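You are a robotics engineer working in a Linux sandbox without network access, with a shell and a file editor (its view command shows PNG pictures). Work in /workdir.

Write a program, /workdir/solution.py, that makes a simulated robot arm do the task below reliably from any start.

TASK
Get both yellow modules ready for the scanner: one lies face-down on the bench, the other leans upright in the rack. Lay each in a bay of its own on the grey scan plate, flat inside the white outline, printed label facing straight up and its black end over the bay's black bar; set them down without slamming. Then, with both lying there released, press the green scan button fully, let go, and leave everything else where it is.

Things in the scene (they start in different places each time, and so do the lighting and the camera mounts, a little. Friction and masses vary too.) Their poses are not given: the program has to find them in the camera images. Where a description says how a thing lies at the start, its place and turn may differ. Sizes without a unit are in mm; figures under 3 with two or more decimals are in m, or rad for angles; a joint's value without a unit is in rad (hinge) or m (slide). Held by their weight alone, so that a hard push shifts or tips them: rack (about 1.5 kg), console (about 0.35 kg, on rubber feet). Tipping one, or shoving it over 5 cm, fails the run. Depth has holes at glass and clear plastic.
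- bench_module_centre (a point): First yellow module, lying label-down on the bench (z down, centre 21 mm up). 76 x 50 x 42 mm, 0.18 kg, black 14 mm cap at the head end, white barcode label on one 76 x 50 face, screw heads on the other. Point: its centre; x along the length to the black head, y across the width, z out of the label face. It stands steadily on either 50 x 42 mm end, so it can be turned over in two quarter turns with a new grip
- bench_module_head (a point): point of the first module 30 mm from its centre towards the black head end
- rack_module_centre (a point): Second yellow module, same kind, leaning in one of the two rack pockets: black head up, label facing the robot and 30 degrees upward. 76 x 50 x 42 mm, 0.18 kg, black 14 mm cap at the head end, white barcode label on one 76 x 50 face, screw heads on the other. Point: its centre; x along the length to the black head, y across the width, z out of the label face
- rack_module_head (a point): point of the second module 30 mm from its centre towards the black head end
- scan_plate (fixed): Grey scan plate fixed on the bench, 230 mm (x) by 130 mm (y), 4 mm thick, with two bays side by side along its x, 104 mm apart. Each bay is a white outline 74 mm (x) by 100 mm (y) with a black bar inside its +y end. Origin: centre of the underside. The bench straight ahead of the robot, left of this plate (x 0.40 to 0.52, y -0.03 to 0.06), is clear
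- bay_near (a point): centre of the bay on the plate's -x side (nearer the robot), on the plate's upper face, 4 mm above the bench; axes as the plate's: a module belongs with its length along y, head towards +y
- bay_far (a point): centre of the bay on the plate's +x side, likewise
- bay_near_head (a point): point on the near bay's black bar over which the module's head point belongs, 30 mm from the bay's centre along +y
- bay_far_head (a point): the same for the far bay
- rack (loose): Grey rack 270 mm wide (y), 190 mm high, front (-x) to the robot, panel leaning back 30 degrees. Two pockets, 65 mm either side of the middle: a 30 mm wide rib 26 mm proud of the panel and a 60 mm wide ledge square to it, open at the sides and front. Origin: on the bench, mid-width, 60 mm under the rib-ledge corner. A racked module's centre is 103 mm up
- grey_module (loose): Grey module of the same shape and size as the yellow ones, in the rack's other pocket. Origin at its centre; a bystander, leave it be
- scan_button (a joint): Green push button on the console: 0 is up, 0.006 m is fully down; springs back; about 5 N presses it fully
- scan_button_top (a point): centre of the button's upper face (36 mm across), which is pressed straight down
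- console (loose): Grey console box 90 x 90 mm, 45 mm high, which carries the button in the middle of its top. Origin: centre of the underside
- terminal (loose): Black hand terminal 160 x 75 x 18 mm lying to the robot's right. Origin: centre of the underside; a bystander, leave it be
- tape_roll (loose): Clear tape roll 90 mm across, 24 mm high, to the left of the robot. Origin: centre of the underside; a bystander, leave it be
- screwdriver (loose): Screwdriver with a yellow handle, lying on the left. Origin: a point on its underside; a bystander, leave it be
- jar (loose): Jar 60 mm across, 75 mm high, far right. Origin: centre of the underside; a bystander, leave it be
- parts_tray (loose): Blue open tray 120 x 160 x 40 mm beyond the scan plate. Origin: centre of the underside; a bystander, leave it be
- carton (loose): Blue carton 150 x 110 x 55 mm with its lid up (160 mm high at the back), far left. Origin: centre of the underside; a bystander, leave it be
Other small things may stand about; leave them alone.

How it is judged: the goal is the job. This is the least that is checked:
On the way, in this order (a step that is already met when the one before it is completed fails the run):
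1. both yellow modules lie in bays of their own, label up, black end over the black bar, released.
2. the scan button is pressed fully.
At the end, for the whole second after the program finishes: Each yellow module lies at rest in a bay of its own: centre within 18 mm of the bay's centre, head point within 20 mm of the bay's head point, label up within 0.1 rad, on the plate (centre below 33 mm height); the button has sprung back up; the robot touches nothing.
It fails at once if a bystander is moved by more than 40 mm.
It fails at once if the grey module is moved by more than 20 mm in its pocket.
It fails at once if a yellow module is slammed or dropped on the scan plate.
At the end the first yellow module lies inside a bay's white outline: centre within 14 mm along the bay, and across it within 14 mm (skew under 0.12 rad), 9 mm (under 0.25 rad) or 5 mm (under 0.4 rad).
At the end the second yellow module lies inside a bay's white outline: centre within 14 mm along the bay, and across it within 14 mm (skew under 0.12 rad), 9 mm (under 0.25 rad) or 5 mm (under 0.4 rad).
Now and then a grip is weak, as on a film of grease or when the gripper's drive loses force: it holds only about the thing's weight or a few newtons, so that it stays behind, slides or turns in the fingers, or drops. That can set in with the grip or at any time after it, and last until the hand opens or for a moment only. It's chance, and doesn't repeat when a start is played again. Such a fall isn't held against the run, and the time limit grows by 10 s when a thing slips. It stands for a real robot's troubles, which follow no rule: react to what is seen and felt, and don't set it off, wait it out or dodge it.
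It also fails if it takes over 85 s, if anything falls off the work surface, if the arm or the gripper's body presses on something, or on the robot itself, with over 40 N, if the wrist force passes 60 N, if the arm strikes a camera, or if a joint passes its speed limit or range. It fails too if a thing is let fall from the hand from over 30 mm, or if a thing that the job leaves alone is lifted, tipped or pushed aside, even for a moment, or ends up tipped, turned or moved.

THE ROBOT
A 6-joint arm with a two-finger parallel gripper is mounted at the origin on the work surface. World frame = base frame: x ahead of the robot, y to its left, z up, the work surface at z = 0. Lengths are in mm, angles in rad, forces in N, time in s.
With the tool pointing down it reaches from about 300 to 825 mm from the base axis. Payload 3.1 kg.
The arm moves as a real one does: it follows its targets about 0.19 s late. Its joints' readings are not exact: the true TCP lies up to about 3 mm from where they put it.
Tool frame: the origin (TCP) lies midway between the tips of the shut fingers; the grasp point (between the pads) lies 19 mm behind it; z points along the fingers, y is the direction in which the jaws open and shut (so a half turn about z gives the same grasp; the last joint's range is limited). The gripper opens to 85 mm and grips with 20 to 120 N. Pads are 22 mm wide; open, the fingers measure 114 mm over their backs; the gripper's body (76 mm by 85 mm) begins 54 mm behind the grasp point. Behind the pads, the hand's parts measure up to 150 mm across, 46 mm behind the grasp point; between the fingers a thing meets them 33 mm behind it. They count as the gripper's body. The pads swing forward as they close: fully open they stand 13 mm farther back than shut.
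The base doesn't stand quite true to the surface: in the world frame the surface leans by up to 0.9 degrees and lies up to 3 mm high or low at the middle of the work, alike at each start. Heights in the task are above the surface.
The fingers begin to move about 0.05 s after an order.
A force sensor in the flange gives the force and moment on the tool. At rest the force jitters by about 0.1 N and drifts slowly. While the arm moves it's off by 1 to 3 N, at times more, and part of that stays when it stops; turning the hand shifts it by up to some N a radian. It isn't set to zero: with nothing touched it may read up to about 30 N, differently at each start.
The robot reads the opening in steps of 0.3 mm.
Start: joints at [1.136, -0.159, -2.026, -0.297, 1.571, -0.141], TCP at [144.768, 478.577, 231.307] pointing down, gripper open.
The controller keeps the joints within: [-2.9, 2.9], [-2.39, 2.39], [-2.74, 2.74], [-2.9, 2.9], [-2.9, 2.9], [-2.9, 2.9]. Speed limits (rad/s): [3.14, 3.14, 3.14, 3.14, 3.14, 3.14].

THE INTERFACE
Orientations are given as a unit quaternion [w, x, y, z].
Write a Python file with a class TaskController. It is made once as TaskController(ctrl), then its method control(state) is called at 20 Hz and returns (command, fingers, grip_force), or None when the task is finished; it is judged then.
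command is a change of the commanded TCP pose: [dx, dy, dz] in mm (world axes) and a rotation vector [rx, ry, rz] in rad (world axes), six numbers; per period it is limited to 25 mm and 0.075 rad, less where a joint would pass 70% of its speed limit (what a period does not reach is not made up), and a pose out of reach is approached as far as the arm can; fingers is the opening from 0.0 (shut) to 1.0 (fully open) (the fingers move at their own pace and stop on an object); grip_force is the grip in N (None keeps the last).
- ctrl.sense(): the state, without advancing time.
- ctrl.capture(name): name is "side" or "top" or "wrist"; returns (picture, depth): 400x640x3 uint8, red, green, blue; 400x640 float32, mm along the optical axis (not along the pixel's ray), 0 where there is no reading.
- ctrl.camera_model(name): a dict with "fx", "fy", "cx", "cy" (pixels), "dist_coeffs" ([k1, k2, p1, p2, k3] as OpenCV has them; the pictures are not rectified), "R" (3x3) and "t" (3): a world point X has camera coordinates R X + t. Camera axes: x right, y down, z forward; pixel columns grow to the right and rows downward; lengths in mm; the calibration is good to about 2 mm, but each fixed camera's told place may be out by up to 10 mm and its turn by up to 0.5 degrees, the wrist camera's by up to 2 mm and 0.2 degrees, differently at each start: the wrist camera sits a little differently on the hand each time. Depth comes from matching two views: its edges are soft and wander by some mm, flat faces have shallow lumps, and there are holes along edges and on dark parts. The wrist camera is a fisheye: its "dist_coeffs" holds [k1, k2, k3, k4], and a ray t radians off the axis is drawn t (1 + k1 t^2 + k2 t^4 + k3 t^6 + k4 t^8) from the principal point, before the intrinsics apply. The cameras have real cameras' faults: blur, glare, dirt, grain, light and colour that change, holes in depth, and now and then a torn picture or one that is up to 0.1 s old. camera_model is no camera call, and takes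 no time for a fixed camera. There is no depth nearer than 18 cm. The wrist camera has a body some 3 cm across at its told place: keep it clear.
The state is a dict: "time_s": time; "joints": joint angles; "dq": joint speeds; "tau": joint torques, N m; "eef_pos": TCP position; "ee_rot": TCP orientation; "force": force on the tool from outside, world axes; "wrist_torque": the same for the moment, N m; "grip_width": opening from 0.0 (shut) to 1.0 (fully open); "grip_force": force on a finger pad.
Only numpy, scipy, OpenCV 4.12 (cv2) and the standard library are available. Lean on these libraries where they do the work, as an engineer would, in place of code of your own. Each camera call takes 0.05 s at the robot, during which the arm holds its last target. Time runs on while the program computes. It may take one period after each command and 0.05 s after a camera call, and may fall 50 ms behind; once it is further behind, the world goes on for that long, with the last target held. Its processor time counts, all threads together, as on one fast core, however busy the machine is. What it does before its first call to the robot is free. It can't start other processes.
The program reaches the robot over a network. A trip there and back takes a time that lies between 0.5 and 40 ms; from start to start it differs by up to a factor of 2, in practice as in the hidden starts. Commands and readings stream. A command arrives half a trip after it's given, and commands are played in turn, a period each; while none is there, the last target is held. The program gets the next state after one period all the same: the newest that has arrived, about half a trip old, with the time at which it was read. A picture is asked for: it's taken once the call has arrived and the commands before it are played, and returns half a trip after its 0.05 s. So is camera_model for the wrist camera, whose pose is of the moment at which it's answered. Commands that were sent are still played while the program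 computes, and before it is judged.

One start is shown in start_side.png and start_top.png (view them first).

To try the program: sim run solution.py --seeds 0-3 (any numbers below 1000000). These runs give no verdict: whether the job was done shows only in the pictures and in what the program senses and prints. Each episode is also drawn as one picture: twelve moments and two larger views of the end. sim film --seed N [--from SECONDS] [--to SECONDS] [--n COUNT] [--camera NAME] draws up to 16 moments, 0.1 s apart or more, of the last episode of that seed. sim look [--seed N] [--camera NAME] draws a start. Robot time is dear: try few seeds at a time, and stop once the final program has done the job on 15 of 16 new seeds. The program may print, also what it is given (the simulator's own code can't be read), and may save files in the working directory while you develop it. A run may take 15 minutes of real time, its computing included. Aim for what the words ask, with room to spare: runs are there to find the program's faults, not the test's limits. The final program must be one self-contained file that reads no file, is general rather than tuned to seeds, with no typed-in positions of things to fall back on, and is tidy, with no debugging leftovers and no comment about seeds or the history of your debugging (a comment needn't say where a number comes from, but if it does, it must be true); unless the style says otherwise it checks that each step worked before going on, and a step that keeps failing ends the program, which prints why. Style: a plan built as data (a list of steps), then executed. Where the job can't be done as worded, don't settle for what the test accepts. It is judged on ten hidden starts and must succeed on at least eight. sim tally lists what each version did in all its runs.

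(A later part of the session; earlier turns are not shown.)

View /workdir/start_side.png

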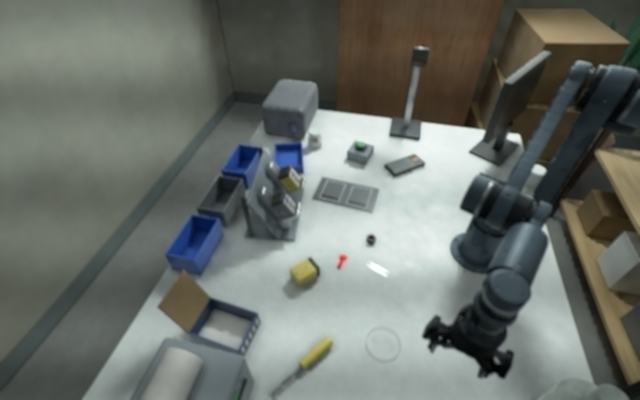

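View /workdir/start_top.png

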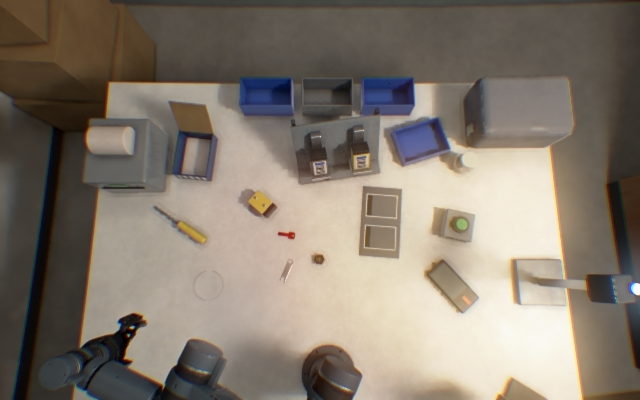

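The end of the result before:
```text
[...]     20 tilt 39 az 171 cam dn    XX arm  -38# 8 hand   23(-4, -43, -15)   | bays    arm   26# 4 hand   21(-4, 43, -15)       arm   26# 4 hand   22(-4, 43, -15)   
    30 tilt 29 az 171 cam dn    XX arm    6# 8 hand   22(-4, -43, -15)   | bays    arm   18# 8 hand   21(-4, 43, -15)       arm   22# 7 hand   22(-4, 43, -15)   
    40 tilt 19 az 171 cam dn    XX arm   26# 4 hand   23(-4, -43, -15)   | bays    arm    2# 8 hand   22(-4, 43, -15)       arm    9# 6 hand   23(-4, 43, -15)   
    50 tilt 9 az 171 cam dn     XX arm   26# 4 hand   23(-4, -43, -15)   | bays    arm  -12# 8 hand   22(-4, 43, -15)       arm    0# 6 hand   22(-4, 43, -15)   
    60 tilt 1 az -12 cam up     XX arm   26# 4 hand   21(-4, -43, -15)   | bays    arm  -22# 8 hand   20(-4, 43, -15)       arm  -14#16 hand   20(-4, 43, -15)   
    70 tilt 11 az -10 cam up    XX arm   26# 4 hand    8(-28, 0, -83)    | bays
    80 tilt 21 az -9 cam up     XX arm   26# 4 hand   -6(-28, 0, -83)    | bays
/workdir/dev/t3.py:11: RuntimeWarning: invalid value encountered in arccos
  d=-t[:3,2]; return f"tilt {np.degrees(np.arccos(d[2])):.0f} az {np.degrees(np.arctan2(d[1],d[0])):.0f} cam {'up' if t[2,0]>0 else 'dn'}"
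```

```bash
cd /workdir; PYTHONPATH=dev python3 - <<'EOF'
from ed import *
between('''    def __init__(self, bench, wrist_clouds''','''        unknown = heights''','''    def __init__(self, bench, wrist_clouds, top_cloud, modules):
        """Clouds are points with z as height above the bench; the top one fills in what the others miss."""
        self.bench = bench
        heights, overview = self.height_map(np.vstack(wrist_clouds)), self.height_map(top_cloud)
        unseen = ndimage.binary_dilation(heights == -np.inf) & (overview > 60) | (heights == -np.inf)
        heights[unseen] = np.maximum(heights, overview)[unseen]
''')
rep('''        for module in modules:
            self.fill_under(heights, module)
''','''        for module in modules:
            self.fill_under(heights, raised(module, -bench.level(module[:3, 3])))
''')
between('''    def height_map(self, cloud, modules''','''        heights = np.full(self.SHAPE, -np.inf''','''    def height_map(self, cloud):
        """Highest point in each cell, leaving out lone points."""
''')
rep('''class Obstacles:''','''def scenery(view, bench, modules, margin):
    """A view's points, with z as height above the bench, but for those on or smeared round the modules."""
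    keep = view.solid.astype(np.uint8)
    for module in modules:
        outline = view.project(to_world(module, CORNERS + margin * np.sign(CORNERS)))
        cv2.fillConvexPoly(keep, cv2.convexHull(np.rint(outline).astype(np.int32)), 0)
    cloud = view.points[keep > 0]
    cloud[:, 2] = bench.height(cloud)
    return cloud


class Obstacles:''')
between('''    def take_overview(self):''','''    def survey(self):''','''    def take_overview(self):
        """The top camera's picture, with the arm cut out of its depth."""
        view = self.robot.look("top")
        arm = np.vstack([solve_arm(self.robot.tool)[2], self.robot.tool[:3, 3]])
        high = view.solid & (view.points[..., 2] > 80)
        view.solid[high] = spatial.KDTree(arm[:, :2]).query(view.points[high][:, :2])[0] > 110
        self.overview = view
        yield

''')
between('''        clouds = [view.points[view.solid] for view in views]''','''    def travel(self''','''        self.map_obstacles(views)

    def map_obstacles(self, views):
        top_bench = Bench([self.overview])
        top_plate = find_plate(self.overview, top_bench, self.plate)
        # The plate shows how far the top camera's calibration is out.
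        error = np.zeros(3) if top_plate is None else (top_plate - self.plate)[:3, 3]
        top_cloud = scenery(self.overview, top_bench, pose(position=error) @ self.modules, 13) - error * (1, 1, 0)
        clouds = [scenery(view, self.bench, self.modules, 6) for view in views]
        self.obstacles = Obstacles(self.bench, clouds, top_cloud, self.modules)

''')
rep('''were found")

        self.map''','''were found")
        self.map''')
rep('''        if abs(camera[3 - axis]) > 0.55 * np.linalg.norm(camera):  # it must see a long face to watch the hold
            grips.append(grip)
            costs.append(0.0 if axis == 1 else 1.0)
''','''        facing = abs(camera[3 - axis]) / np.linalg.norm(camera)  # it watches the hold on a long face
        if facing > 0.28:
            grips.append(grip)
            costs.append(8 * max(0.6 - facing, 0) + (1 if axis == 2 else 0))
''')
rep("CLEAR_SPOTS = [(435, 15), (460, 15), (485, 15)]  # in the area that the task says is clear",
    "CLEAR_SPOTS = list(itertools.product((425, 460, 495), (-5, 35)))  # in the area the task says is clear")
between('def resting_poses','ON_END =','''def resting_poses(spots, rotations, others):
    """Module poses with the given rotations, at every yaw, on those spots that are free."""
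    yaws = turn(np.radians(np.arange(0, 360, 15))[:, None] * UP)
    poses = []
    for spot, rotation in itertools.product(spots, rotations):
        centre = spot + half_height(rotation) * UP
        if all(module_distance(other, centre) > 55 for other in others):
            poses.extend(pose(yaws @ rotation, centre))
    return np.array(poses).reshape(-1, 4, 4)


def clear_spots(bench):
    return list(bench.point(np.array(CLEAR_SPOTS, float), 0))


''')
rep('''    rests = resting_poses(obstacles, ON_END + [np.eye(3)], others)
    if len(rests) and max(transfer.cost for transfer in best) > REGRIP_TIME:
        rest_joints = solve_arm(rests[:, None] @ firsts)[0]
        to_rest = pick + contact_costs(obstacles, rests, firsts, others) + travel_time(pick_joints, rest_joints)
        reached = to_rest.min(1) < np.inf
        rests, rest_joints, to_rest = rests[reached], rest_joints[reached], to_rest[reached]
        lay = contact_costs(obstacles, np.array(bays), GRIPS, others)
''','''    spots = clear_spots(obstacles.bench)
    if obstacles.bench.height(module[:3, 3]) < half_height(module) + 8:
        spots.append(module[:3, 3] - half_height(module) * UP)
    rests = resting_poses(spots, ON_END + [np.eye(3)], others)
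    if len(rests) and max(transfer.cost for transfer in best) > REGRIP_TIME:
        rest_joints = solve_arm(rests[:, None] @ firsts)[0]
        to_rest = pick + contact_costs(obstacles, rests, firsts, others) + travel_time(pick_joints, rest_joints)
        reached = to_rest.min(1) < np.inf
        rests, rest_joints, to_rest = rests[reached], rest_joints[reached], to_rest[reached]
        lay = contact_costs(obstacles, np.array(bays), GRIPS, others) + GRIP_COSTS
''')
rep("resting_poses(obstacles, ON_END + ON_FACE, others)","resting_poses(clear_spots(obstacles.bench), ON_END + ON_FACE, others)")
save()
EOF
export OPENBLAS_NUM_THREADS=1; python3 dev/t3.py
```

```text
seed 8 survey 0.01 0.9
  m1 [ 585. -108.  100.] -> [ 531. -292.   23.] x=[-0.  1.  0.] cost 6.7 | tilt 28 az 166 cam up | tilt 30 az 91 cam dn | gaps [ 9. 11.] T 1.3 2.45 zmax 409 170 cpu 0.14 0.01
  m0 [441. 163.  20.] -> [441. 163.  37.] x=[ 0.  0. -1.] cost 22.5 | tilt 30 az 96 cam dn | tilt 60 az -90 cam up | gaps [17. 26.] T 1.65 1.7 zmax 103 69 cpu 0.07 0.01
  m0 [441. 163.  37.] -> [ 427. -295.   23.] x=[-0.  1.  0.] cost 5.9 | tilt 40 az 90 cam dn | tilt 50 az -89 cam up | gaps [26. 18.] T 1.85 1.75 zmax 113 71 cpu 0.00 0.01
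seed 9 survey 0.01 0.73
  m1 [586. -95. 102.] -> [425.  -5.  22.] x=[0. 1. 0.] cost 18.0 | tilt 24 az 179 cam up | tilt 35 az 90 cam dn | gaps [24. 19.] T 1.25 2.25 zmax 409 170 cpu 0.12 0.01
  m1 [425.  -5.  22.] -> [ 417. -302.   24.] x=[-0.1  1.   0. ] cost 2.0 | tilt 5 az 90 cam dn | tilt 5 az 97 cam dn | gaps [19. 23.] T 0.9 1.25 zmax 113 51 cpu 0.03 0.01
  m0 [468. 339.  23.] -> [468. 339.  40.] x=[-0.  0. -1.] cost 23.5 | tilt 30 az 102 cam dn | tilt 60 az -60 cam up | gaps [18. 26.] T 2.15 1.7 zmax 116 72 cpu 0.07 0.01
  m0 [468. 339.  40.] -> [ 521. -289.   24.] x=[-0.1  1.   0. ] cost 5.9 | tilt 45 az 120 cam dn | tilt 45 az -83 cam up | gaps [26. 19.] T 1.9 2.6 zmax 110 170 cpu 0.00 0.01
seed 11 survey 0.01 0.56
  m1 [554. 100. 103.] -> [ 542. -322.   24.] x=[0.2 1.  0. ] cost 7.1 | tilt 28 az -178 cam up | tilt 30 az 80 cam dn | gaps [ 7. 22.] T 1.55 2.4 zmax 409 220 cpu 0.09 0.01
  m0 [360. 281.  23.] -> [360. 281.  40.] x=[-0.  0. -1.] cost 23.8 | tilt 30 az 94 cam dn | tilt 60 az -60 cam up | gaps [17. 26.] T 2.35 1.75 zmax 170 71 cpu 0.04 0.01
  m0 [360. 281.  40.] -> [ 440. -305.   24.] x=[0.2 1.  0. ] cost 6.7 | tilt 50 az 120 cam dn | tilt 40 az -100 cam up | gaps [26. 15.] T 1.95 3.05 zmax 102 280 cpu 0.00 0.02
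seed 13 survey 0.01 0.52
  m1 [570. 222. 104.] -> [ 565. -110.   24.] x=[-0.1  1.   0. ] cost 5.4 | tilt 44 az 175 cam up | tilt 15 az 98 cam dn | gaps [16. 21.] T 1.85 2.65 zmax 409 220 cpu 0.05 0.01
  m0 [403. 383.  22.] -> [403. 383.  39.] x=[ 0. -0. -1.] cost 23.2 | tilt 30 az 72 cam dn | tilt 60 az 150 cam up | gaps [18. 24.] T 2.1 2.2 zmax 170 71 cpu 0.05 0.01
  m0 [403. 383.  39.] -> [668. -96.  24.] x=[-0.1  1.   0. ] cost 5.7 | tilt 40 az -30 cam dn | tilt 50 az -82 cam up | gaps [21. 18.] T 1.8 3.45 zmax 115 280 cpu 0.00 0.02
seed 21 survey 0.01 0.72
  m1 [531. -62. 101.] -> [ 448. -315.   22.] x=[0.4 0.9 0. ] cost 4.6 | tilt 24 az 171 cam up | tilt 35 az 64 cam dn | gaps [23. 16.] T 1.25 2.1 zmax 409 170 cpu 0.05 0.01
  m0 [524. 303.  20.] -> [524. 303.  37.] x=[ 0. -0. -1.] cost 25.2 | tilt 30 az 88 cam dn | tilt 60 az 135 cam up | gaps [ 9. 26.] T 2.35 2.45 zmax 170 69 cpu 0.04 0.01
  m0 [524. 303.  37.] -> [ 354. -270.   22.] x=[0.4 0.9 0. ] cost 6.2 | tilt 35 az -45 cam dn | tilt 55 az -116 cam up | gaps [22. 17.] T 1.75 3.0 zmax 119 170 cpu 0.00 0.01
seed 24 survey 0.01 0.61
  m1 [639.  79. 103.] -> [ 515. -115.   25.] x=[-0.2  1.   0. ] cost 6.6 | tilt 39 az 174 cam up | tilt 20 az 100 cam dn | gaps [ 9. 13.] T 1.6 2.4 zmax 409 170 cpu 0.10 0.01
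  m0 [526. 186.  22.] -> [460.  35.  39.] x=[0. 0. 1.] cost 20.7 | tilt 30 az -84 cam up | tilt 60 az 90 cam dn | gaps [15. 15.] T 1.15 1.7 zmax 112 71 cpu 0.09 0.01
  m0 [460.  35.  39.] -> [617. -96.  25.] x=[-0.2  1.   0. ] cost 5.0 | tilt 50 az -90 cam dn | tilt 40 az 100 cam up | gaps [16. 19.] T 3.25 2.0 zmax 101 130 cpu 0.01 0.01
seed 27 survey 0.01 0.53
  m0 [555. 245.  19.] -> [495.  -5.  35.] x=[ 0.  0. -1.] cost 23.2 | tilt 30 az 97 cam dn | tilt 60 az -105 cam up | gaps [18. 26.] T 2.05 2.15 zmax 409 130 cpu 0.07 0.01
  m0 [495.  -5.  35.] -> [ 505. -258.   21.] x=[0.3 1.  0. ] cost 5.2 | tilt 40 az 75 cam dn | tilt 50 az -105 cam up | gaps [26. 22.] T 1.85 1.7 zmax 110 69 cpu 0.01 0.01
27 there is no clear way to take a module to a bay
seed 16 survey 0.01 0.84
16 there is no clear way to take a module to a bay
```

```bash
cd /workdir; PYTHONPATH=dev python3 - <<'EOF'
from ed import *
between('''        facing = abs(camera''','''    return np.array(grips)''','''        # The camera watches the hold by the yellow it sees, and sees little of that from over the cap.
        over_cap = camera[0] / np.linalg.norm(camera)
        if over_cap < 0.955:
            grips.append(grip)
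            costs.append(15 * max(over_cap - 0.8, 0) + (1 if axis == 2 else 0))
''')
rep("return gap_cost(gaps) + tilts**2","return gap_cost(gaps) + 1.5 * tilts**4")
save()
EOF
export OPENBLAS_NUM_THREADS=1; python3 dev/t3.py;  python3 dev/t4.py 16
```

```text
seed 8 survey 0.01 0.83
  m1 [ 585. -108.  100.] -> [ 531. -292.   23.] x=[-0.  1.  0.] cost 6.5 | tilt 28 az 166 cam up | tilt 30 az 91 cam dn | gaps [ 9. 11.] T 1.3 2.45 zmax 409 170 cpu 0.15 0.01
  m0 [441. 163.  20.] -> [441. 163.  37.] x=[-0.  0. -1.] cost 21.7 | tilt 45 az 96 cam dn | tilt 45 az -75 cam up | gaps [18. 26.] T 1.85 1.7 zmax 130 71 cpu 0.08 0.01
  m0 [441. 163.  37.] -> [ 427. -295.   23.] x=[-0.  1.  0.] cost 5.6 | tilt 45 az 105 cam dn | tilt 45 az -89 cam up | gaps [26. 19.] T 1.7 1.85 zmax 106 71 cpu 0.00 0.01
seed 9 survey 0.01 0.67
  m1 [586. -95. 102.] -> [425.  -5.  22.] x=[0. 1. 0.] cost 17.6 | tilt 24 az 179 cam up | tilt 35 az 90 cam dn | gaps [24. 19.] T 1.25 2.25 zmax 409 170 cpu 0.11 0.01
  m1 [425.  -5.  22.] -> [ 417. -302.   24.] x=[-0.1  1.   0. ] cost 1.9 | tilt 10 az 90 cam dn | tilt 10 az 97 cam dn | gaps [19. 23.] T 0.85 1.25 zmax 112 51 cpu 0.03 0.00
  m0 [468. 339.  23.] -> [468. 339.  40.] x=[-0.  0. -1.] cost 22.7 | tilt 45 az 102 cam dn | tilt 45 az -60 cam up | gaps [19. 26.] T 2.2 1.7 zmax 115 74 cpu 0.07 0.01
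  m0 [468. 339.  40.] -> [ 521. -289.   24.] x=[-0.1  1.   0. ] cost 5.5 | tilt 45 az 120 cam dn | tilt 45 az -83 cam up | gaps [26. 19.] T 1.7 2.6 zmax 110 170 cpu 0.00 0.01
seed 11 survey 0.01 0.52
  m1 [554. 100. 103.] -> [ 542. -322.   24.] x=[0.2 1.  0. ] cost 6.9 | tilt 28 az -178 cam up | tilt 30 az 80 cam dn | gaps [ 7. 22.] T 1.55 2.4 zmax 409 220 cpu 0.08 0.01
  m0 [360. 281.  23.] -> [360. 281.  40.] x=[-0.  0. -1.] cost 23.0 | tilt 45 az 94 cam dn | tilt 45 az -60 cam up | gaps [18. 26.] T 2.45 1.75 zmax 170 73 cpu 0.04 0.01
  m0 [360. 281.  40.] -> [ 440. -305.   24.] x=[0.2 1.  0. ] cost 6.4 | tilt 45 az 120 cam dn | tilt 45 az -100 cam up | gaps [26. 14.] T 1.7 3.05 zmax 109 280 cpu 0.00 0.02
seed 13 survey 0.01 0.5
  m1 [570. 222. 104.] -> [ 565. -110.   24.] x=[-0.1  1.   0. ] cost 5.2 | tilt 39 az 175 cam up | tilt 20 az 98 cam dn | gaps [16. 14.] T 1.8 2.65 zmax 409 220 cpu 0.06 0.01
  m0 [403. 383.  22.] -> [403. 383.  39.] x=[-0.  0. -1.] cost 22.2 | tilt 40 az 72 cam dn | tilt 50 az -60 cam up | gaps [19. 26.] T 2.15 1.85 zmax 170 72 cpu 0.05 0.01
  m0 [403. 383.  39.] -> [668. -96.  24.] x=[-0.1  1.   0. ] cost 5.4 | tilt 45 az 120 cam dn | tilt 45 az -82 cam up | gaps [26. 19.] T 1.75 3.0 zmax 108 280 cpu 0.01 0.02
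seed 21 survey 0.01 0.7
  m1 [531. -62. 101.] -> [ 448. -315.   22.] x=[0.4 0.9 0. ] cost 4.5 | tilt 24 az 171 cam up | tilt 35 az 64 cam dn | gaps [23. 16.] T 1.25 2.1 zmax 409 170 cpu 0.05 0.01
  m0 [524. 303.  20.] -> [524. 303.  37.] x=[ 0. -0. -1.] cost 25.5 | tilt 30 az 88 cam dn | tilt 60 az 135 cam up | gaps [ 9. 26.] T 2.35 2.45 zmax 170 69 cpu 0.04 0.01
  m0 [524. 303.  37.] -> [ 354. -270.   22.] x=[0.4 0.9 0. ] cost 6.4 | tilt 35 az -45 cam dn | tilt 55 az -116 cam up | gaps [22. 17.] T 1.75 3.0 zmax 119 170 cpu 0.01 0.01
seed 24 survey 0.01 0.61
  m1 [639.  79. 103.] -> [617. -96.  25.] x=[-0.2  1.   0. ] cost 5.5 | tilt 34 az 174 cam up | tilt 25 az 100 cam dn | gaps [ 9. 20.] T 1.6 2.4 zmax 409 170 cpu 0.11 0.01
  m0 [526. 186.  22.] -> [495.  35.  39.] x=[ 0.  0. -1.] cost 21.4 | tilt 50 az 96 cam dn | tilt 40 az -90 cam up | gaps [12. 26.] T 1.45 1.7 zmax 130 73 cpu 0.09 0.01
  m0 [495.  35.  39.] -> [ 515. -115.   25.] x=[-0.2  1.   0. ] cost 4.7 | tilt 45 az 90 cam dn | tilt 45 az -80 cam up | gaps [19. 19.] T 1.6 1.7 zmax 114 72 cpu 0.01 0.01
seed 27 survey 0.01 0.57
  m0 [555. 245.  19.] -> [495.  35.  35.] x=[ 0.  0. -1.] cost 22.4 | tilt 45 az 97 cam dn | tilt 45 az -90 cam up | gaps [19. 26.] T 2.1 2.05 zmax 409 130 cpu 0.07 0.01
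  m0 [495.  35.  35.] -> [ 505. -258.   21.] x=[0.3 1.  0. ] cost 5.0 | tilt 45 az 90 cam dn | tilt 45 az -105 cam up | gaps [26. 23.] T 1.7 1.75 zmax 104 68 cpu 0.01 0.01
27 there is no clear way to take a module to a bay
seed 16 survey 0.01 0.86
16 there is no clear way to take a module to a bay
seed 16 survey 0.01 0.86
 module [454.68   76.586  19.313]
   120 tilt 60 az -114 cam up      arm  -35#10 hand   16(-4, -43, -15)   | bays
   130 tilt 50 az -114 cam up      arm  -17#10 hand   18(-4, -43, -15)   | bays
   140 tilt 40 az -114 cam up      arm   -0# 9 hand   18(-4, -43, -15)   | bays
   150 tilt 30 az -114 cam up      arm   14# 8 hand   17(-4, -43, -15)   | bays
   160 tilt 20 az -114 cam up      arm   26# 7 hand   17(-4, -43, -15)   | bays
   160 tilt 20 az -114 cam dn      arm   26# 7 hand   17(4, 43, -15)     | bays
   170 tilt 10 az -114 cam up      arm   26# 4 hand   19(-4, -43, -15)   | bays
   170 tilt 10 az -114 cam dn      arm   26# 4 hand   19(4, 43, -15)     | bays
   180 tilt nan az -114 cam up     arm   26# 4 hand   12(0, 57, -62)     | bays
   180 tilt nan az -114 cam dn     arm   26# 4 hand   12(0, -57, -62)    | bays
  -170 tilt 10 az 66 cam dn        arm   26# 4 hand    5(0, 57, -62)     | bays
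  -170 tilt 10 az 66 cam up        arm   26# 4 hand    5(0, -57, -62)    | bays
  -160 tilt 20 az 66 cam dn        arm   26# 4 hand   -0(0, 57, -80)     | bays
  -160 tilt 20 az 66 cam up        arm   26# 4 hand   -0(0, -57, -80)    | bays
  -150 tilt 30 az 66 cam dn        arm   26# 4 hand   -6(0, 57, -80)     | bays
  -150 tilt 30 az 66 cam up        arm   26# 4 hand   -6(0, -57, -80)    | bays
  -140 tilt 40 az 66 cam dn        arm   26# 4 hand  -10(0, 57, -80)     | bays
  -140 tilt 40 az 66 cam up        arm   26# 4 hand  -10(0, -57, -80)    | bays
  -130 tilt 50 az 66 cam dn        arm   26# 4 hand  -15(0, 55, -100)    | bays
  -130 tilt 50 az 66 cam up        arm   26# 4 hand  -15(0, -55, -100)   | bays
  -120 tilt 60 az 66 cam dn        arm   26# 4 hand  -12(0, 57, -80)     | bays
  -120 tilt 60 az 66 cam up        arm   26# 4 hand  -12(0, -57, -80)    | bays
 module [569.009 -40.173 100.877]
   110 tilt 51 az -8 cam dn        arm  -14#13 hand  -29(0, 15, -125)    | bays
     0 tilt 59 az 175 cam up       arm  -54# 5 hand    8(4, 43, -15)     | bays    arm   26# 4 hand   23(4, -43, -15)       arm   26# 4 hand   24(4, -43, -15)   
     0 tilt 59 az 175 cam dn    XX arm  -54# 5 hand    8(-4, -43, -15)   | bays    arm   26# 4 hand   23(-4, 43, -15)       arm   26# 4 hand   24(-4, 43, -15)   
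    10 tilt 49 az 175 cam up       arm  -54# 5 hand    8(4, 43, -15)     | bays    arm   26# 4 hand   23(4, -43, -15)       arm   26# 4 hand   23(4, -43, -15)   
    10 tilt 49 az 175 cam dn    XX arm  -54# 5 hand    8(-4, -43, -15)   | bays    arm   26# 4 hand   23(-4, 43, -15)       arm   26# 4 hand   23(-4, 43, -15)   
    20 tilt 39 az 176 cam up       arm  -46# 5 hand    8(4, 43, -15)     | bays    arm   12# 8 hand   21(4, -43, -15)       arm   14# 7 hand   22(4, -43, -15)   
    20 tilt 39 az 176 cam dn    XX arm  -46# 5 hand    8(-4, -43, -15)   | bays    arm   12# 8 hand   21(-4, 43, -15)       arm   14# 7 hand   22(-4, 43, -15)   
    30 tilt 29 az 177 cam dn    XX arm    7# 4 hand    8(-4, -43, -15)   | bays    arm   -7# 9 hand   21(-4, 43, -15)       arm  -15# 7 hand   22(-4, 43, -15)   
    40 tilt 19 az 179 cam dn    XX arm   26# 4 hand    8(-4, -43, -15)   | bays    arm  -32# 9 hand   22(-4, 43, -15)       arm  -44# 6 hand   23(-4, 43, -15)   
    50 tilt 9 az -175 cam dn    XX arm   26# 4 hand    8(-4, -43, -15)   | bays    arm  -43# 9 hand   22(-4, 43, -15)       arm  -54# 5 hand   22(-4, 43, -15)   
    60 tilt 2 az -62 cam up     XX arm   26# 4 hand    8(4, -43, -15)    | bays    arm  -46# 9 hand   20(-4, 43, -15)       arm  -52# 5 hand   20(-4, 43, -15)   
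    70 tilt 11 az -15 cam up    XX arm   26# 4 hand    7(-28, 0, -83)    | bays
/workdir/dev/t3.py:11: RuntimeWarning: invalid value encountered in arccos
  d=-t[:3,2]; return f"tilt {np.degrees(np.arccos(d[2])):.0f} az {np.degrees(np.arctan2(d[1],d[0])):.0f} cam {'up' if t[2,0]>0 else 'dn'}"
```

```bash
cd /workdir; PYTHONPATH=dev python3 - <<'EOF'
from ed import *
rep("CLEAR_SPOTS = list(itertools.product((425, 460, 495), (-5, 35)))  # in the area the task says is clear",
    "CLEAR_MIDDLE, CLEAR_HALF = (460.0, 15.0), (60.0, 45.0)  # the part of the bench that the task says is clear")
between('def resting_poses','def lies_in','''ON_END = [turn([0, np.pi / 2, 0]), turn([0, -np.pi / 2, 0])]
ON_FACE = [turn([quarters * np.pi / 2, 0, 0]) for quarters in (0, 2, 1, 3)]  # label up, down, sideways
YAWS = turn(np.radians(np.arange(0, 360, 15))[:, None] * UP)


def resting_poses(area, half, spots, rotations):
    """Module poses that fit on a free rectangle: on each of its spots, with each rotation, at every yaw."""
    poses = np.concatenate([pose(YAWS @ rotation, (*spot, half_height(rotation)))
                            for spot, rotation in itertools.product(spots, rotations)])
    return area @ poses[(np.abs(to_world(poses, CORNERS)[..., :2]) < np.add(half, 4)).all((1, 2))]


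def clear_area_poses(bench, rotations):
    area = pose(position=bench.point(np.array(CLEAR_MIDDLE), 0))
    return resting_poses(area, CLEAR_HALF, [(0, 0), *itertools.product((-32, 32), (-17, 17))], rotations)


def away_from(poses, modules):
    for module in modules:
        poses = poses[module_distance(module, to_world(poses, CORNERS)).min(1) > 15]
        poses = poses[module_distance(module, poses[:, :3, 3]) > 45]
    return poses


def regrip_poses(bench, plate, module, others):
    """Where a module may wait for a new grip: the clear area, the plate, or on end where it lies now."""
    rotations = ON_END + ON_FACE[:2]
    poses = [clear_area_poses(bench, rotations),
             resting_poses(plate, PLATE_HALF, [(x, 0) for x in BAY_OFFSETS], rotations[:3])]
    if abs(module[2, 2]) > 0.999 and bench.height(module[:3, 3]) < HALF[2] + 4:
        under = pose(turn(np.arctan2(module[1, 0], module[0, 0]) * UP), module[:3, 3] - HALF[2] * UP)
        poses.append(resting_poses(under, HALF[:2] + 4, [(0, 0)], ON_END))
    return away_from(np.concatenate(poses), others)


def plan_transfers(obstacles, tool, module, bays, rests, others):
    """For each bay, the first transfer of the best way there, by at most two of the rests; or None."""
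    pick = contact_costs(obstacles, module[None], GRIPS, others)[0] + GRIP_COSTS
    firsts, pick = GRIPS[pick < np.inf], pick[pick < np.inf]
    if not len(firsts):
        return [None] * len(bays)
    pick_joints = solve_arm(module @ firsts)[0]
    pick += travel_time(solve_arm(tool)[0], pick_joints)

    def set_down_costs(poses):
        joints = solve_arm(poses[:, None] @ firsts)[0]
        return pick + contact_costs(obstacles, poses, firsts, others) + travel_time(pick_joints, joints), joints

    best = [Transfer(firsts[costs.argmin()], bay, costs.min()) for bay, costs in zip(bays, set_down_costs(bays)[0])]
    if len(rests) and max(transfer.cost for transfer in best) > REGRIP_TIME:
        to_rest, rest_joints = set_down_costs(rests)
        lay = contact_costs(obstacles, bays, GRIPS, others)
        for chosen in (lay.min(0) < np.inf, GRIP_COSTS < 1):  # the second, wider search only if need be
            if not chosen.any():
                continue
            grips = GRIPS[chosen]
            contact = contact_costs(obstacles, rests, grips, others)
            joints = solve_arm(rests[:, None] @ grips)[0]
            regrip = contact + GRIP_COSTS[chosen] + REGRIP_TIME
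            for index, bay in enumerate(bays):
                finish = regrip + lay[index, chosen] + travel_time(joints, solve_arm(bay @ grips)[0])
                by_second_rest = (contact + finish.min(1, keepdims=True)).min(0) + 2 * USUAL_TRAVEL_TIME
                finish = np.minimum(finish, regrip + by_second_rest)
                short = np.argsort(to_rest.min(1) + finish.min(1))[:40]
                costs = (to_rest[short, :, None] + finish[short, None]
                         + travel_time(rest_joints[short, :, None], joints[short, None]))
                rest, first, _ = np.unravel_index(costs.argmin(), costs.shape)
                if costs.min() < best[index].cost:
                    best[index] = Transfer(firsts[first], rests[short[rest]], costs.min())
            if min(transfer.cost for transfer in best) < 3 * REGRIP_TIME:
                break
    return [transfer if transfer.cost < np.inf else None for transfer in best]


def plan_set_down(obstacles, tool, hold, others):
    """The handiest resting pose in the clear area for a module held as it is, or None."""
    rests = away_from(clear_area_poses(obstacles.bench, ON_END + ON_FACE), others)
    if not len(rests):
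        return None
    grip = np.linalg.inv(hold)
    righting = np.arccos(np.clip(rests[:, 2, :3] @ (tool @ hold)[2, :3], -1, 1))
    costs = (contact_costs(obstacles, rests, grip[None], others)[:, 0] + 4 * righting
             + travel_time(solve_arm(tool)[0], solve_arm(rests @ grip)[0]))
    return rests[costs.argmin()] if costs.min() < np.inf else None


''')
rep("GRIPS, GRIP_COSTS = grip_table()\n","GRIPS, GRIP_COSTS = grip_table()\nREGRIP_TIME, USUAL_TRAVEL_TIME = 11.0, 2.0\n")
rep("PLATE_THICKNESS, BAY_OFFSETS = 4.0, (-52.0, 52.0)","PLATE_HALF, PLATE_THICKNESS, BAY_OFFSETS = (115, 65), 4.0, (-52, 52)")
rep("paint(0, 0, 115, 65, 0.6)","paint(0, 0, *PLATE_HALF, 0.6)")
rep("map(int, BAY_OFFSETS)","BAY_OFFSETS")
rep("return [self.plate @ pose(turn(np.pi / 2 * UP), (x, 0, HALF[2])) for x in BAY_OFFSETS]",
    "return self.plate @ pose(turn(np.pi / 2 * UP), [(x, 0, HALF[2]) for x in BAY_OFFSETS])")
between('''            free = [b for b, bay''','''                options.update''','''            free = [b for b in range(2) if len(away_from(bays[[b]], [other]))]
            if free:
                rests = regrip_poses(self.bench, self.plate, self.modules[i], [other])
                transfers = plan_transfers(self.obstacles, self.robot.target, self.modules[i], bays[free], rests, [other])
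''')
between('''    def survey(self):''','''    def map_obstacles''','''    def survey(self):
        """Look over the bench from high up until the plate, the button and both modules have been seen."""
        views, fits, missing = [], [], []
        for tool in SURVEY_POSES:
            yield from self.robot.move_straight(tool, FAST)
            views.append(self.robot.look())
            self.bench = Bench(views)
            fits += find_modules(views[-1], self.bench)
            if len(views) < 2:
                continue
            if self.plate is None:
                self.plate = find_plate(views[-1], self.bench)
            if self.button is None:
                self.button = find_button(views[-1], self.bench)
            self.modules = []
            for cost, module in sorted(fits, key=lambda fit: fit[0]):
                if cost < GOOD_FIT and all(difference(module, known)[0] > 40 for known in self.modules):
                    self.modules.append(module)
            del self.modules[2:]
            missing = [name for name, absent in (("the scan plate", self.plate is None),
                                                 ("the scan button", self.button is None),
                                                 ("both yellow modules", len(self.modules) < 2)) if absent]
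            if not missing:
                self.map_obstacles(views)
                return
        raise StepFailed(f"could not find {' or '.join(missing)}")

''')
between('SURVEY_POSES =','MAX_TRANSFERS =','''SURVEY_POSES = tool_pose([(410, 190, 410, 0, -0.3, 0.1), (410, -250, 410, 0, -0.3, -0.1),
                          (470, -330, 380, 0, -0.2, -0.4), (490, 60, 400, 0, -0.4, 0), (370, 150, 380, 0, 0, 0.3)])
''')
rep("else SEARCH_POSES[0]","else SURVEY_POSES[0]")
rep("*SURVEY_POSES, *SEARCH_POSES]","*SURVEY_POSES]")
rep("fit[0] < 0.15]","fit[0] < GOOD_FIT]")
rep("if cost < 0.05:","if cost < GOOD_FIT:")
rep("def cast_rays(","GOOD_FIT = 0.05\n\n\ndef cast_rays(")
rep('Step("survey the bench", self.survey, tries=3)','Step("survey the bench", self.survey, tries=2)')
save()
EOF
sed -i 's/    except StepFailed as e/    except (StepFailed,IndexError) as e/' dev/t3.py; export OPENBLAS_NUM_THREADS=1; python3 dev/t3.py
```

```text
seed 8 survey 0.01 0.9
  m1 [ 585. -108.  100.] -> [ 531. -292.   23.] x=[-0.  1.  0.] cost 6.5 | tilt 28 az 166 cam up | tilt 30 az 91 cam dn | gaps [ 9. 11.] T 1.3 2.45 zmax 409 170 cpu 0.21 0.01
  m0 [441. 163.  20.] -> [441. 163.  37.] x=[-0.  0. -1.] cost 20.8 | tilt 45 az 96 cam dn | tilt 45 az -84 cam up | gaps [18. 26.] T 1.85 1.7 zmax 130 71 cpu 0.10 0.01
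  m0 [441. 163.  37.] -> [ 427. -295.   23.] x=[-0.  1.  0.] cost 5.6 | tilt 45 az 96 cam dn | tilt 45 az -89 cam up | gaps [26. 19.] T 1.7 1.8 zmax 106 71 cpu 0.00 0.01
seed 9 survey 0.01 0.69
  m1 [586. -95. 102.] -> [ 417. -302.   24.] x=[0.6 0.8 0. ] cost 16.1 | tilt 24 az 179 cam up | tilt 35 az 52 cam dn | gaps [24. 22.] T 1.25 1.9 zmax 409 170 cpu 0.19 0.01
  m1 [ 417. -302.   24.] -> [ 417. -302.   24.] x=[-0.1  1.   0. ] cost 1.3 | tilt 10 az 52 cam dn | tilt 10 az 97 cam dn | gaps [23. 23.] T 0.85 1.1 zmax 115 51 cpu 0.10 0.00
  m0 [468. 339.  23.] -> [468. 339.  40.] x=[-0.  0. -1.] cost 21.7 | tilt 45 az 102 cam dn | tilt 45 az -63 cam up | gaps [19. 26.] T 2.2 1.7 zmax 115 74 cpu 0.10 0.01
  m0 [468. 339.  40.] -> [ 521. -289.   24.] x=[-0.1  1.   0. ] cost 5.5 | tilt 45 az 117 cam dn | tilt 45 az -83 cam up | gaps [26. 19.] T 1.7 2.6 zmax 110 170 cpu 0.00 0.01
seed 11 survey 0.01 0.52
  m1 [554. 100. 103.] -> [ 542. -322.   24.] x=[0.2 1.  0. ] cost 6.9 | tilt 28 az -178 cam up | tilt 30 az 80 cam dn | gaps [ 7. 22.] T 1.55 2.4 zmax 409 220 cpu 0.21 0.01
  m0 [360. 281.  23.] -> [ 440. -305.   41.] x=[ 0.  0. -1.] cost 21.7 | tilt 45 az 94 cam dn | tilt 45 az -130 cam up | gaps [18. 26.] T 2.45 3.0 zmax 170 280 cpu 0.07 0.02
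  m0 [ 440. -305.   41.] -> [ 440. -305.   24.] x=[0.2 1.  0. ] cost 4.7 | tilt 45 az 50 cam dn | tilt 45 az -100 cam up | gaps [24. 14.] T 1.7 1.75 zmax 110 74 cpu 0.01 0.01
seed 13 survey 0.01 0.49
  m1 [570. 222. 104.] -> [ 565. -110.   24.] x=[-0.1  1.   0. ] cost 5.2 | tilt 39 az 175 cam up | tilt 20 az 98 cam dn | gaps [16. 14.] T 1.8 2.65 zmax 409 220 cpu 0.10 0.01
  m0 [403. 383.  22.] -> [403. 383.  39.] x=[-0.  0. -1.] cost 21.2 | tilt 40 az 72 cam dn | tilt 50 az -48 cam up | gaps [19. 26.] T 2.15 1.9 zmax 170 72 cpu 0.08 0.01
  m0 [403. 383.  39.] -> [668. -96.  24.] x=[-0.1  1.   0. ] cost 5.4 | tilt 45 az 132 cam dn | tilt 45 az -82 cam up | gaps [26. 19.] T 1.75 3.0 zmax 108 280 cpu 0.00 0.02
seed 21 survey 0.01 0.66
  m1 [531. -62. 101.] -> [ 448. -315.   22.] x=[0.4 0.9 0. ] cost 4.5 | tilt 24 az 171 cam up | tilt 35 az 64 cam dn | gaps [23. 16.] T 1.25 2.1 zmax 409 170 cpu 0.13 0.01
  m0 [524. 303.  20.] -> [ 354. -270.   39.] x=[0. 0. 1.] cost 20.9 | tilt 40 az -92 cam up | tilt 50 az 49 cam dn | gaps [18. 22.] T 2.1 2.3 zmax 170 130 cpu 0.08 0.02
  m0 [ 354. -270.   39.] -> [ 354. -270.   22.] x=[0.4 0.9 0. ] cost 5.8 | tilt 60 az -131 cam dn | tilt 30 az 64 cam up | gaps [19. 18.] T 3.25 1.7 zmax 101 71 cpu 0.00 0.01
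seed 24 survey 0.01 0.56
  m1 [639.  79. 103.] -> [617. -96.  25.] x=[-0.2  1.   0. ] cost 5.5 | tilt 34 az 174 cam up | tilt 25 az 100 cam dn | gaps [ 9. 20.] T 1.6 2.4 zmax 409 170 cpu 0.14 0.01
  m0 [526. 186.  22.] -> [ 515. -115.   42.] x=[ 0.  0. -1.] cost 20.4 | tilt 50 az 96 cam dn | tilt 40 az -110 cam up | gaps [12. 26.] T 1.45 1.9 zmax 130 90 cpu 0.11 0.01
  m0 [ 515. -115.   42.] -> [ 515. -115.   25.] x=[-0.2  1.   0. ] cost 4.4 | tilt 40 az 70 cam dn | tilt 50 az -80 cam up | gaps [18. 18.] T 1.55 1.75 zmax 118 76 cpu 0.01 0.01
27 pop from empty list
seed 16 survey 0.01 0.82
  m1 [569. -40. 101.] -> [ 464. -283.   22.] x=[0.4 0.9 0. ] cost 17.9 | tilt 29 az 177 cam up | tilt 30 az 69 cam dn | gaps [ 7. 22.] T 1.35 2.4 zmax 409 220 cpu 0.37 0.01
  m1 [ 464. -283.   22.] -> [ 464. -283.   22.] x=[0.1 1.  0. ] cost 0.7 | tilt 15 az 69 cam dn | tilt 15 az 84 cam dn | gaps [23. 23.] T 0.7 0.7 zmax 111 50 cpu 0.22 0.00
  m0 [455.  77.  19.] -> [428.  -2.  36.] x=[0. 0. 1.] cost 35.2 | tilt 30 az -114 cam up | tilt 60 az 90 cam dn | gaps [14. 15.] T 1.25 1.75 zmax 111 68 cpu 0.21 0.01
  m0 [428.  -2.  36.] -> [ 360. -273.   22.] x=[0.6 0.8 0. ] cost 17.1 | tilt 55 az -90 cam dn | tilt 35 az 54 cam up | gaps [16. 16.] T 3.3 1.75 zmax 91 68 cpu 0.11 0.01
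  m0 [ 360. -273.   22.] -> [ 360. -273.   22.] x=[0.1 1.  0. ] cost 1.2 | tilt 15 az 54 cam up | tilt 15 az 84 cam up | gaps [22. 22.] T 0.8 0.9 zmax 111 50 cpu 0.01 0.00
```

```bash
cd /workdir; PYTHONPATH=dev python3 - <<'EOF'
from ed import *
rep('''    return away_from(np.concatenate(poses), others)
''','''    poses = away_from(np.concatenate(poses), others)
    on_plate = (np.abs(to_local(plate, poses[:, :3, 3])[:, :2]) < PLATE_HALF).all(1)
    return poses, 3.0 * (on_plate & (half_height(poses) > HALF[1]))
''')
rep('''    """Where a module may wait for a new grip: the clear area, the plate, or on end where it lies now."""
''','''    """Where a module may wait for a new grip: the clear area, the plate, or on end where it lies now.

    Also returns each pose's cost: on the plate it had better not stand, for it could topple there.
    """
''')
rep("def plan_transfers(obstacles, tool, module, bays, rests, others):","def plan_transfers(obstacles, tool, module, plate, bays, others):")
rep("by at most two of the rests; or None.","with at most two new grips; or None.")
rep('''    if len(rests) and max(transfer.cost for transfer in best) > REGRIP_TIME:
        to_rest, rest_joints = set_down_costs(rests)
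''','''    rests, rest_costs = regrip_poses(obstacles.bench, plate, module, others)
    if len(rests) and max(transfer.cost for transfer in best) > REGRIP_TIME:
        to_rest, rest_joints = set_down_costs(rests)
''')
rep("regrip = contact + GRIP_COSTS[chosen] + REGRIP_TIME","regrip = contact + GRIP_COSTS[chosen] + REGRIP_TIME + rest_costs[:, None]")
rep('''                rests = regrip_poses(self.bench, self.plate, self.modules[i], [other])
                transfers = plan_transfers(self.obstacles, self.robot.target, self.modules[i], bays[free], rests, [other])
''','''                transfers = plan_transfers(self.obstacles, self.robot.target, self.modules[i], self.plate,
                                           bays[free], [other])
''')
save()
EOF
cat > dev/hooks.py <<'EOF'

# ======== development hooks
import pickle, time
np.set_printoptions(suppress=True,precision=2,linewidth=200)
LOG=[];PICS=[];EV=[];RB=[]
def say(*a):
    print(f"[{RB[0].state['time_s']:5.1f}]",*a); EV.append((RB[0].state['time_s'],' '.join(map(str,a))))
def _wrap(name,after=None):
    f=getattr(Job,name)
    def g(self,*a,**k):
        RB[1:]=[self,name]
        r=yield from f(self,*a,**k)
        say(name,*(after(self) if after else ()))
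        return r
    setattr(Job,name,g)
def mp(m): return (m[:3,3].round(1),m[:3,0],m[:3,2])
def inbay(j,m):
    o=[np.linalg.inv(b)@m for b in j.bays]; o=min(o,key=lambda o:np.linalg.norm(o[:3,3])); return ('bay off',o[:3,3].round(1),round(float(np.arctan2(o[1,0],o[0,0])),3)) if np.linalg.norm(o[:3,3])<40 and o[2,2]>.9 else ()
_wrap('survey',lambda j:('plate',j.plate[:3,3],'btn',j.button,*mp(j.modules[0]),*mp(j.modules[1])))
_wrap('aim',lambda j:mp(j.module)); _wrap('grip',lambda j:(round(j.robot.width,1),round(j.robot.state['grip_force'],1)))
_wrap('lower',lambda j:('z',(j.robot.tool@j.hold)[:3,3]))
_wrap('release',lambda j:(*mp(j.module),*inbay(j,j.module)))
_wrap('inspect_bays',lambda j:(j.plate[:3,3],*inbay(j,j.modules[0]),*inbay(j,j.modules[1])))
for n in('recover','search'): _wrap(n,lambda j:mp(j.module))
_wrap('put_down'); _wrap('press_button',lambda j:(j.button,)); _wrap('lift'); _wrap('carry')
_nt=Job.next_transfer
def nt(self):
    t=_nt(self)
    if t:
        a=self.module@t.grip;b=t.target@t.grip
        say('TRANSFER',self.active,'->',*mp(t.target),'tilts',np.degrees(np.arccos(-np.array([a[2,2],b[2,2]]).clip(-1,1))).round(),'gaps',self.obstacles.clearance(np.array([a,b]),self.others).round(),'cost',round(t.cost,1))
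    return t
Job.next_transfer=nt
_fh=fit_held_module
def fit_held_module(v,tool,hold,*a):
    r=_fh(v,tool,hold,*a)
    if r is None: say('   held None')
    else: say('   held',(r-hold)[[0,2],3].round(1),round(float(np.degrees(Rotation.from_matrix(r[:3,:3]@hold[:3,:3].T).as_rotvec()[1])),1))
    return r
_look=Robot.look
def look(self,name='wrist'):
    v=_look(self,name); j=RB[1] if len(RB)>1 else None
    PICS.append(dict(name=name,t=self.state['time_s'],im=v.picture,d=v.depth,cam=v.camera,model=MODELS[name],tool=self.tool,step=RB[2] if j else '',hold=j and j.hold,mods=j and list(j.modules),active=j and j.active,plane=j and j.bench and j.bench.plane,plate=j and j.plate)); return v
Robot.look=look
MODELS={}
_TC=TaskController
class TaskController(_TC):
    def __init__(s,c):
        for n in('top','wrist'): MODELS[n]=c.camera_model(n)
        super().__init__(c); RB.append(s.robot)
    def control(s,st):
        try: r=super().control(st)
        except Exception:
            import traceback; print(traceback.format_exc()); r=None
        LOG.append((dict(st),s.robot.target,s.robot.opening,RB[2] if len(RB)>2 else ''))
        if r is None or (st['time_s']>84 and not MODELS.get('saved')):
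            MODELS['saved']=1
            f=f'/workdir/data/run_{time.time_ns()}.pkl'; print(f); pickle.dump((LOG,PICS,EV),open(f,'wb'))
        return r
EOF
cat > dev/run.sh <<'EOF'
#!/bin/bash
cd /workdir; cat solution.py dev/hooks.py $2 > dev/traced.py; sim run dev/traced.py --seeds $1 > out.txt; python3 - <<'P'
import re,os
t=open('out.txt').read()
for b in re.split(r'(?m)^(?=seed \d+:)',t):
    m=re.match(r'seed (\d+):',b); f=re.findall(r'/workdir/data/run_\d+.pkl',b)
    if m and f: os.rename(f[-1],f'data/r{m[1]}.pkl')
P
cat out.txt >> allout.txt; cat out.txt
EOF
chmod +x dev/run.sh; dev/run.sh 8
```

```text
seed 8: ran (58.0 s, 4.03 s of it while the program computed)
  peaks (forces smoothed over 0.04 s; joint_speed as a share of its limit): {'wrist_N': 24.03, 'joint_speed': 0.55}
  printed:
    [  4.4] survey plate [ 479.01 -294.13    1.64] btn [ 468.96 -466.59   64.82] [441.6 162.4  19. ] [ 0.11 -0.99  0.  ] [ 0. -0. -1.] [ 585.  -108.6  100.1] [ 0.51 -0.16  0.84] [-0.82  0.19  0.53]
    [  4.4] TRANSFER 1 -> [ 531.  -292.8   22.6] [-0.02  1.    0.  ] [0. 0. 1.] tilts [28. 30.] gaps [8. 6.] cost 8.6
    [  7.1] aim [ 583.9 -109.4  100.2] [ 0.51 -0.13  0.85] [-0.82  0.21  0.53]
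    [  9.1] grip 48.9 74.9
    [  9.9]    held [ 1.5 -2.2] -0.6
    [  9.9] lift
    [ 13.2]    held [0.1 1.4] 0.1
    [ 13.2] carry
    [ 14.6]    held [ 0.3 -0.4] 0.1
    [ 14.6] lower z [ 531.57 -293.54   23.77]
    [ 16.3] release [ 530.5 -294.4   22.9] [-0.02  1.   -0.  ] [-0. -0.  1.] bay off [-1.6  0.6  0.2] -0.005
    [ 16.3] TRANSFER 0 -> [441.6 162.4  36. ] [-0.  0. -1.] [-0.11  0.99  0.  ] tilts [45. 45.] gaps [17. 26.] cost 20.8
    [ 18.9] aim [440.  162.7  20.4] [ 0.11 -0.99  0.  ] [ 0.  0. -1.]
    [ 20.8] grip 48.9 75.6
    [ 21.7]    held [-3.7 -2.5] -9.5
    [ 21.7]    held [-1.  -0.6] 1.2
    [ 21.7] lift
    [ 24.1]    held [ 0.6 -1.7] 0.6
    [ 24.1] carry
    [ 25.5]    held [ 1.  -1.3] 1.8
    [ 25.5] lower z [442.59 162.69  38.18]
    [ 27.2] release [443.3 162.6  36.7] [-0.  0. -1.] [-0.13  0.99  0.  ]
    [ 27.2] TRANSFER 0 -> [ 427.  -295.4   22.6] [-0.02  1.    0.  ] [0. 0. 1.] tilts [45. 45.] gaps [26. 18.] cost 5.6
    [ 29.6] aim [442.8 162.5  37.6] [ 0. -0. -1.] [-0.12  0.99  0.  ]
    [ 31.5] grip 48.9 75.9
    [ 32.4]    held [16.8 14. ] -3.8
    [ 32.4]    held [16.9 15. ] -1.3
    lay the modules in the bays: lift it: it slipped in the fingers; trying again
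    [ 34.2] put_down
    [ 37.3] search [443.1 161.4  37.5] [ 0.  0. -1.] [-0.14  0.99  0.  ]
    [ 37.3] recover [443.1 161.4  37.5] [ 0.  0. -1.] [-0.14  0.99  0.  ]
    [ 37.3] TRANSFER 0 -> [ 427.  -295.4   22.6] [-0.02  1.    0.  ] [0. 0. 1.] tilts [45. 45.] gaps [26. 18.] cost 4.9
    [ 39.1] aim [443.1 163.6  37.6] [ 0.  0. -1.] [-0.13  0.99 -0.  ]
    [ 41.0] grip 48.9 75.9
    [ 41.9]    held [ 1.3 -1.3] -1.0
    [ 41.9] lift
    [ 44.3]    held [1.7 0.2] 0.9
    [ 44.3] carry
    [ 46.1]    held [ 3.9 -5.1] 1.7
    [ 46.1]    held [ 3.4 -4.6] 0.6
    [ 46.1] lower z [ 427.47 -296.69   22.83]
    [ 48.0] release [ 427.7 -298.2   21.5] [-0.02  1.    0.  ] [-0. -0.  1.] bay off [-2.8 -0.6 -1.1] -0.006
    [ 50.1] inspect_bays [ 477.01 -295.13    1.64] bay off [-1.6 -2.7  0.3] 0.006 bay off [ 1.1 -1.2 -0.5] 0.007
    [ 56.7] press_button [ 466.87 -468.34   63.9 ]
    Done: both modules lie in their bays and the scan button was pressed.
    /workdir/data/run_1799223212309547031.pkl
seed 8 drawn, picture: /workdir/pics/film_10_8.png
1 run
```

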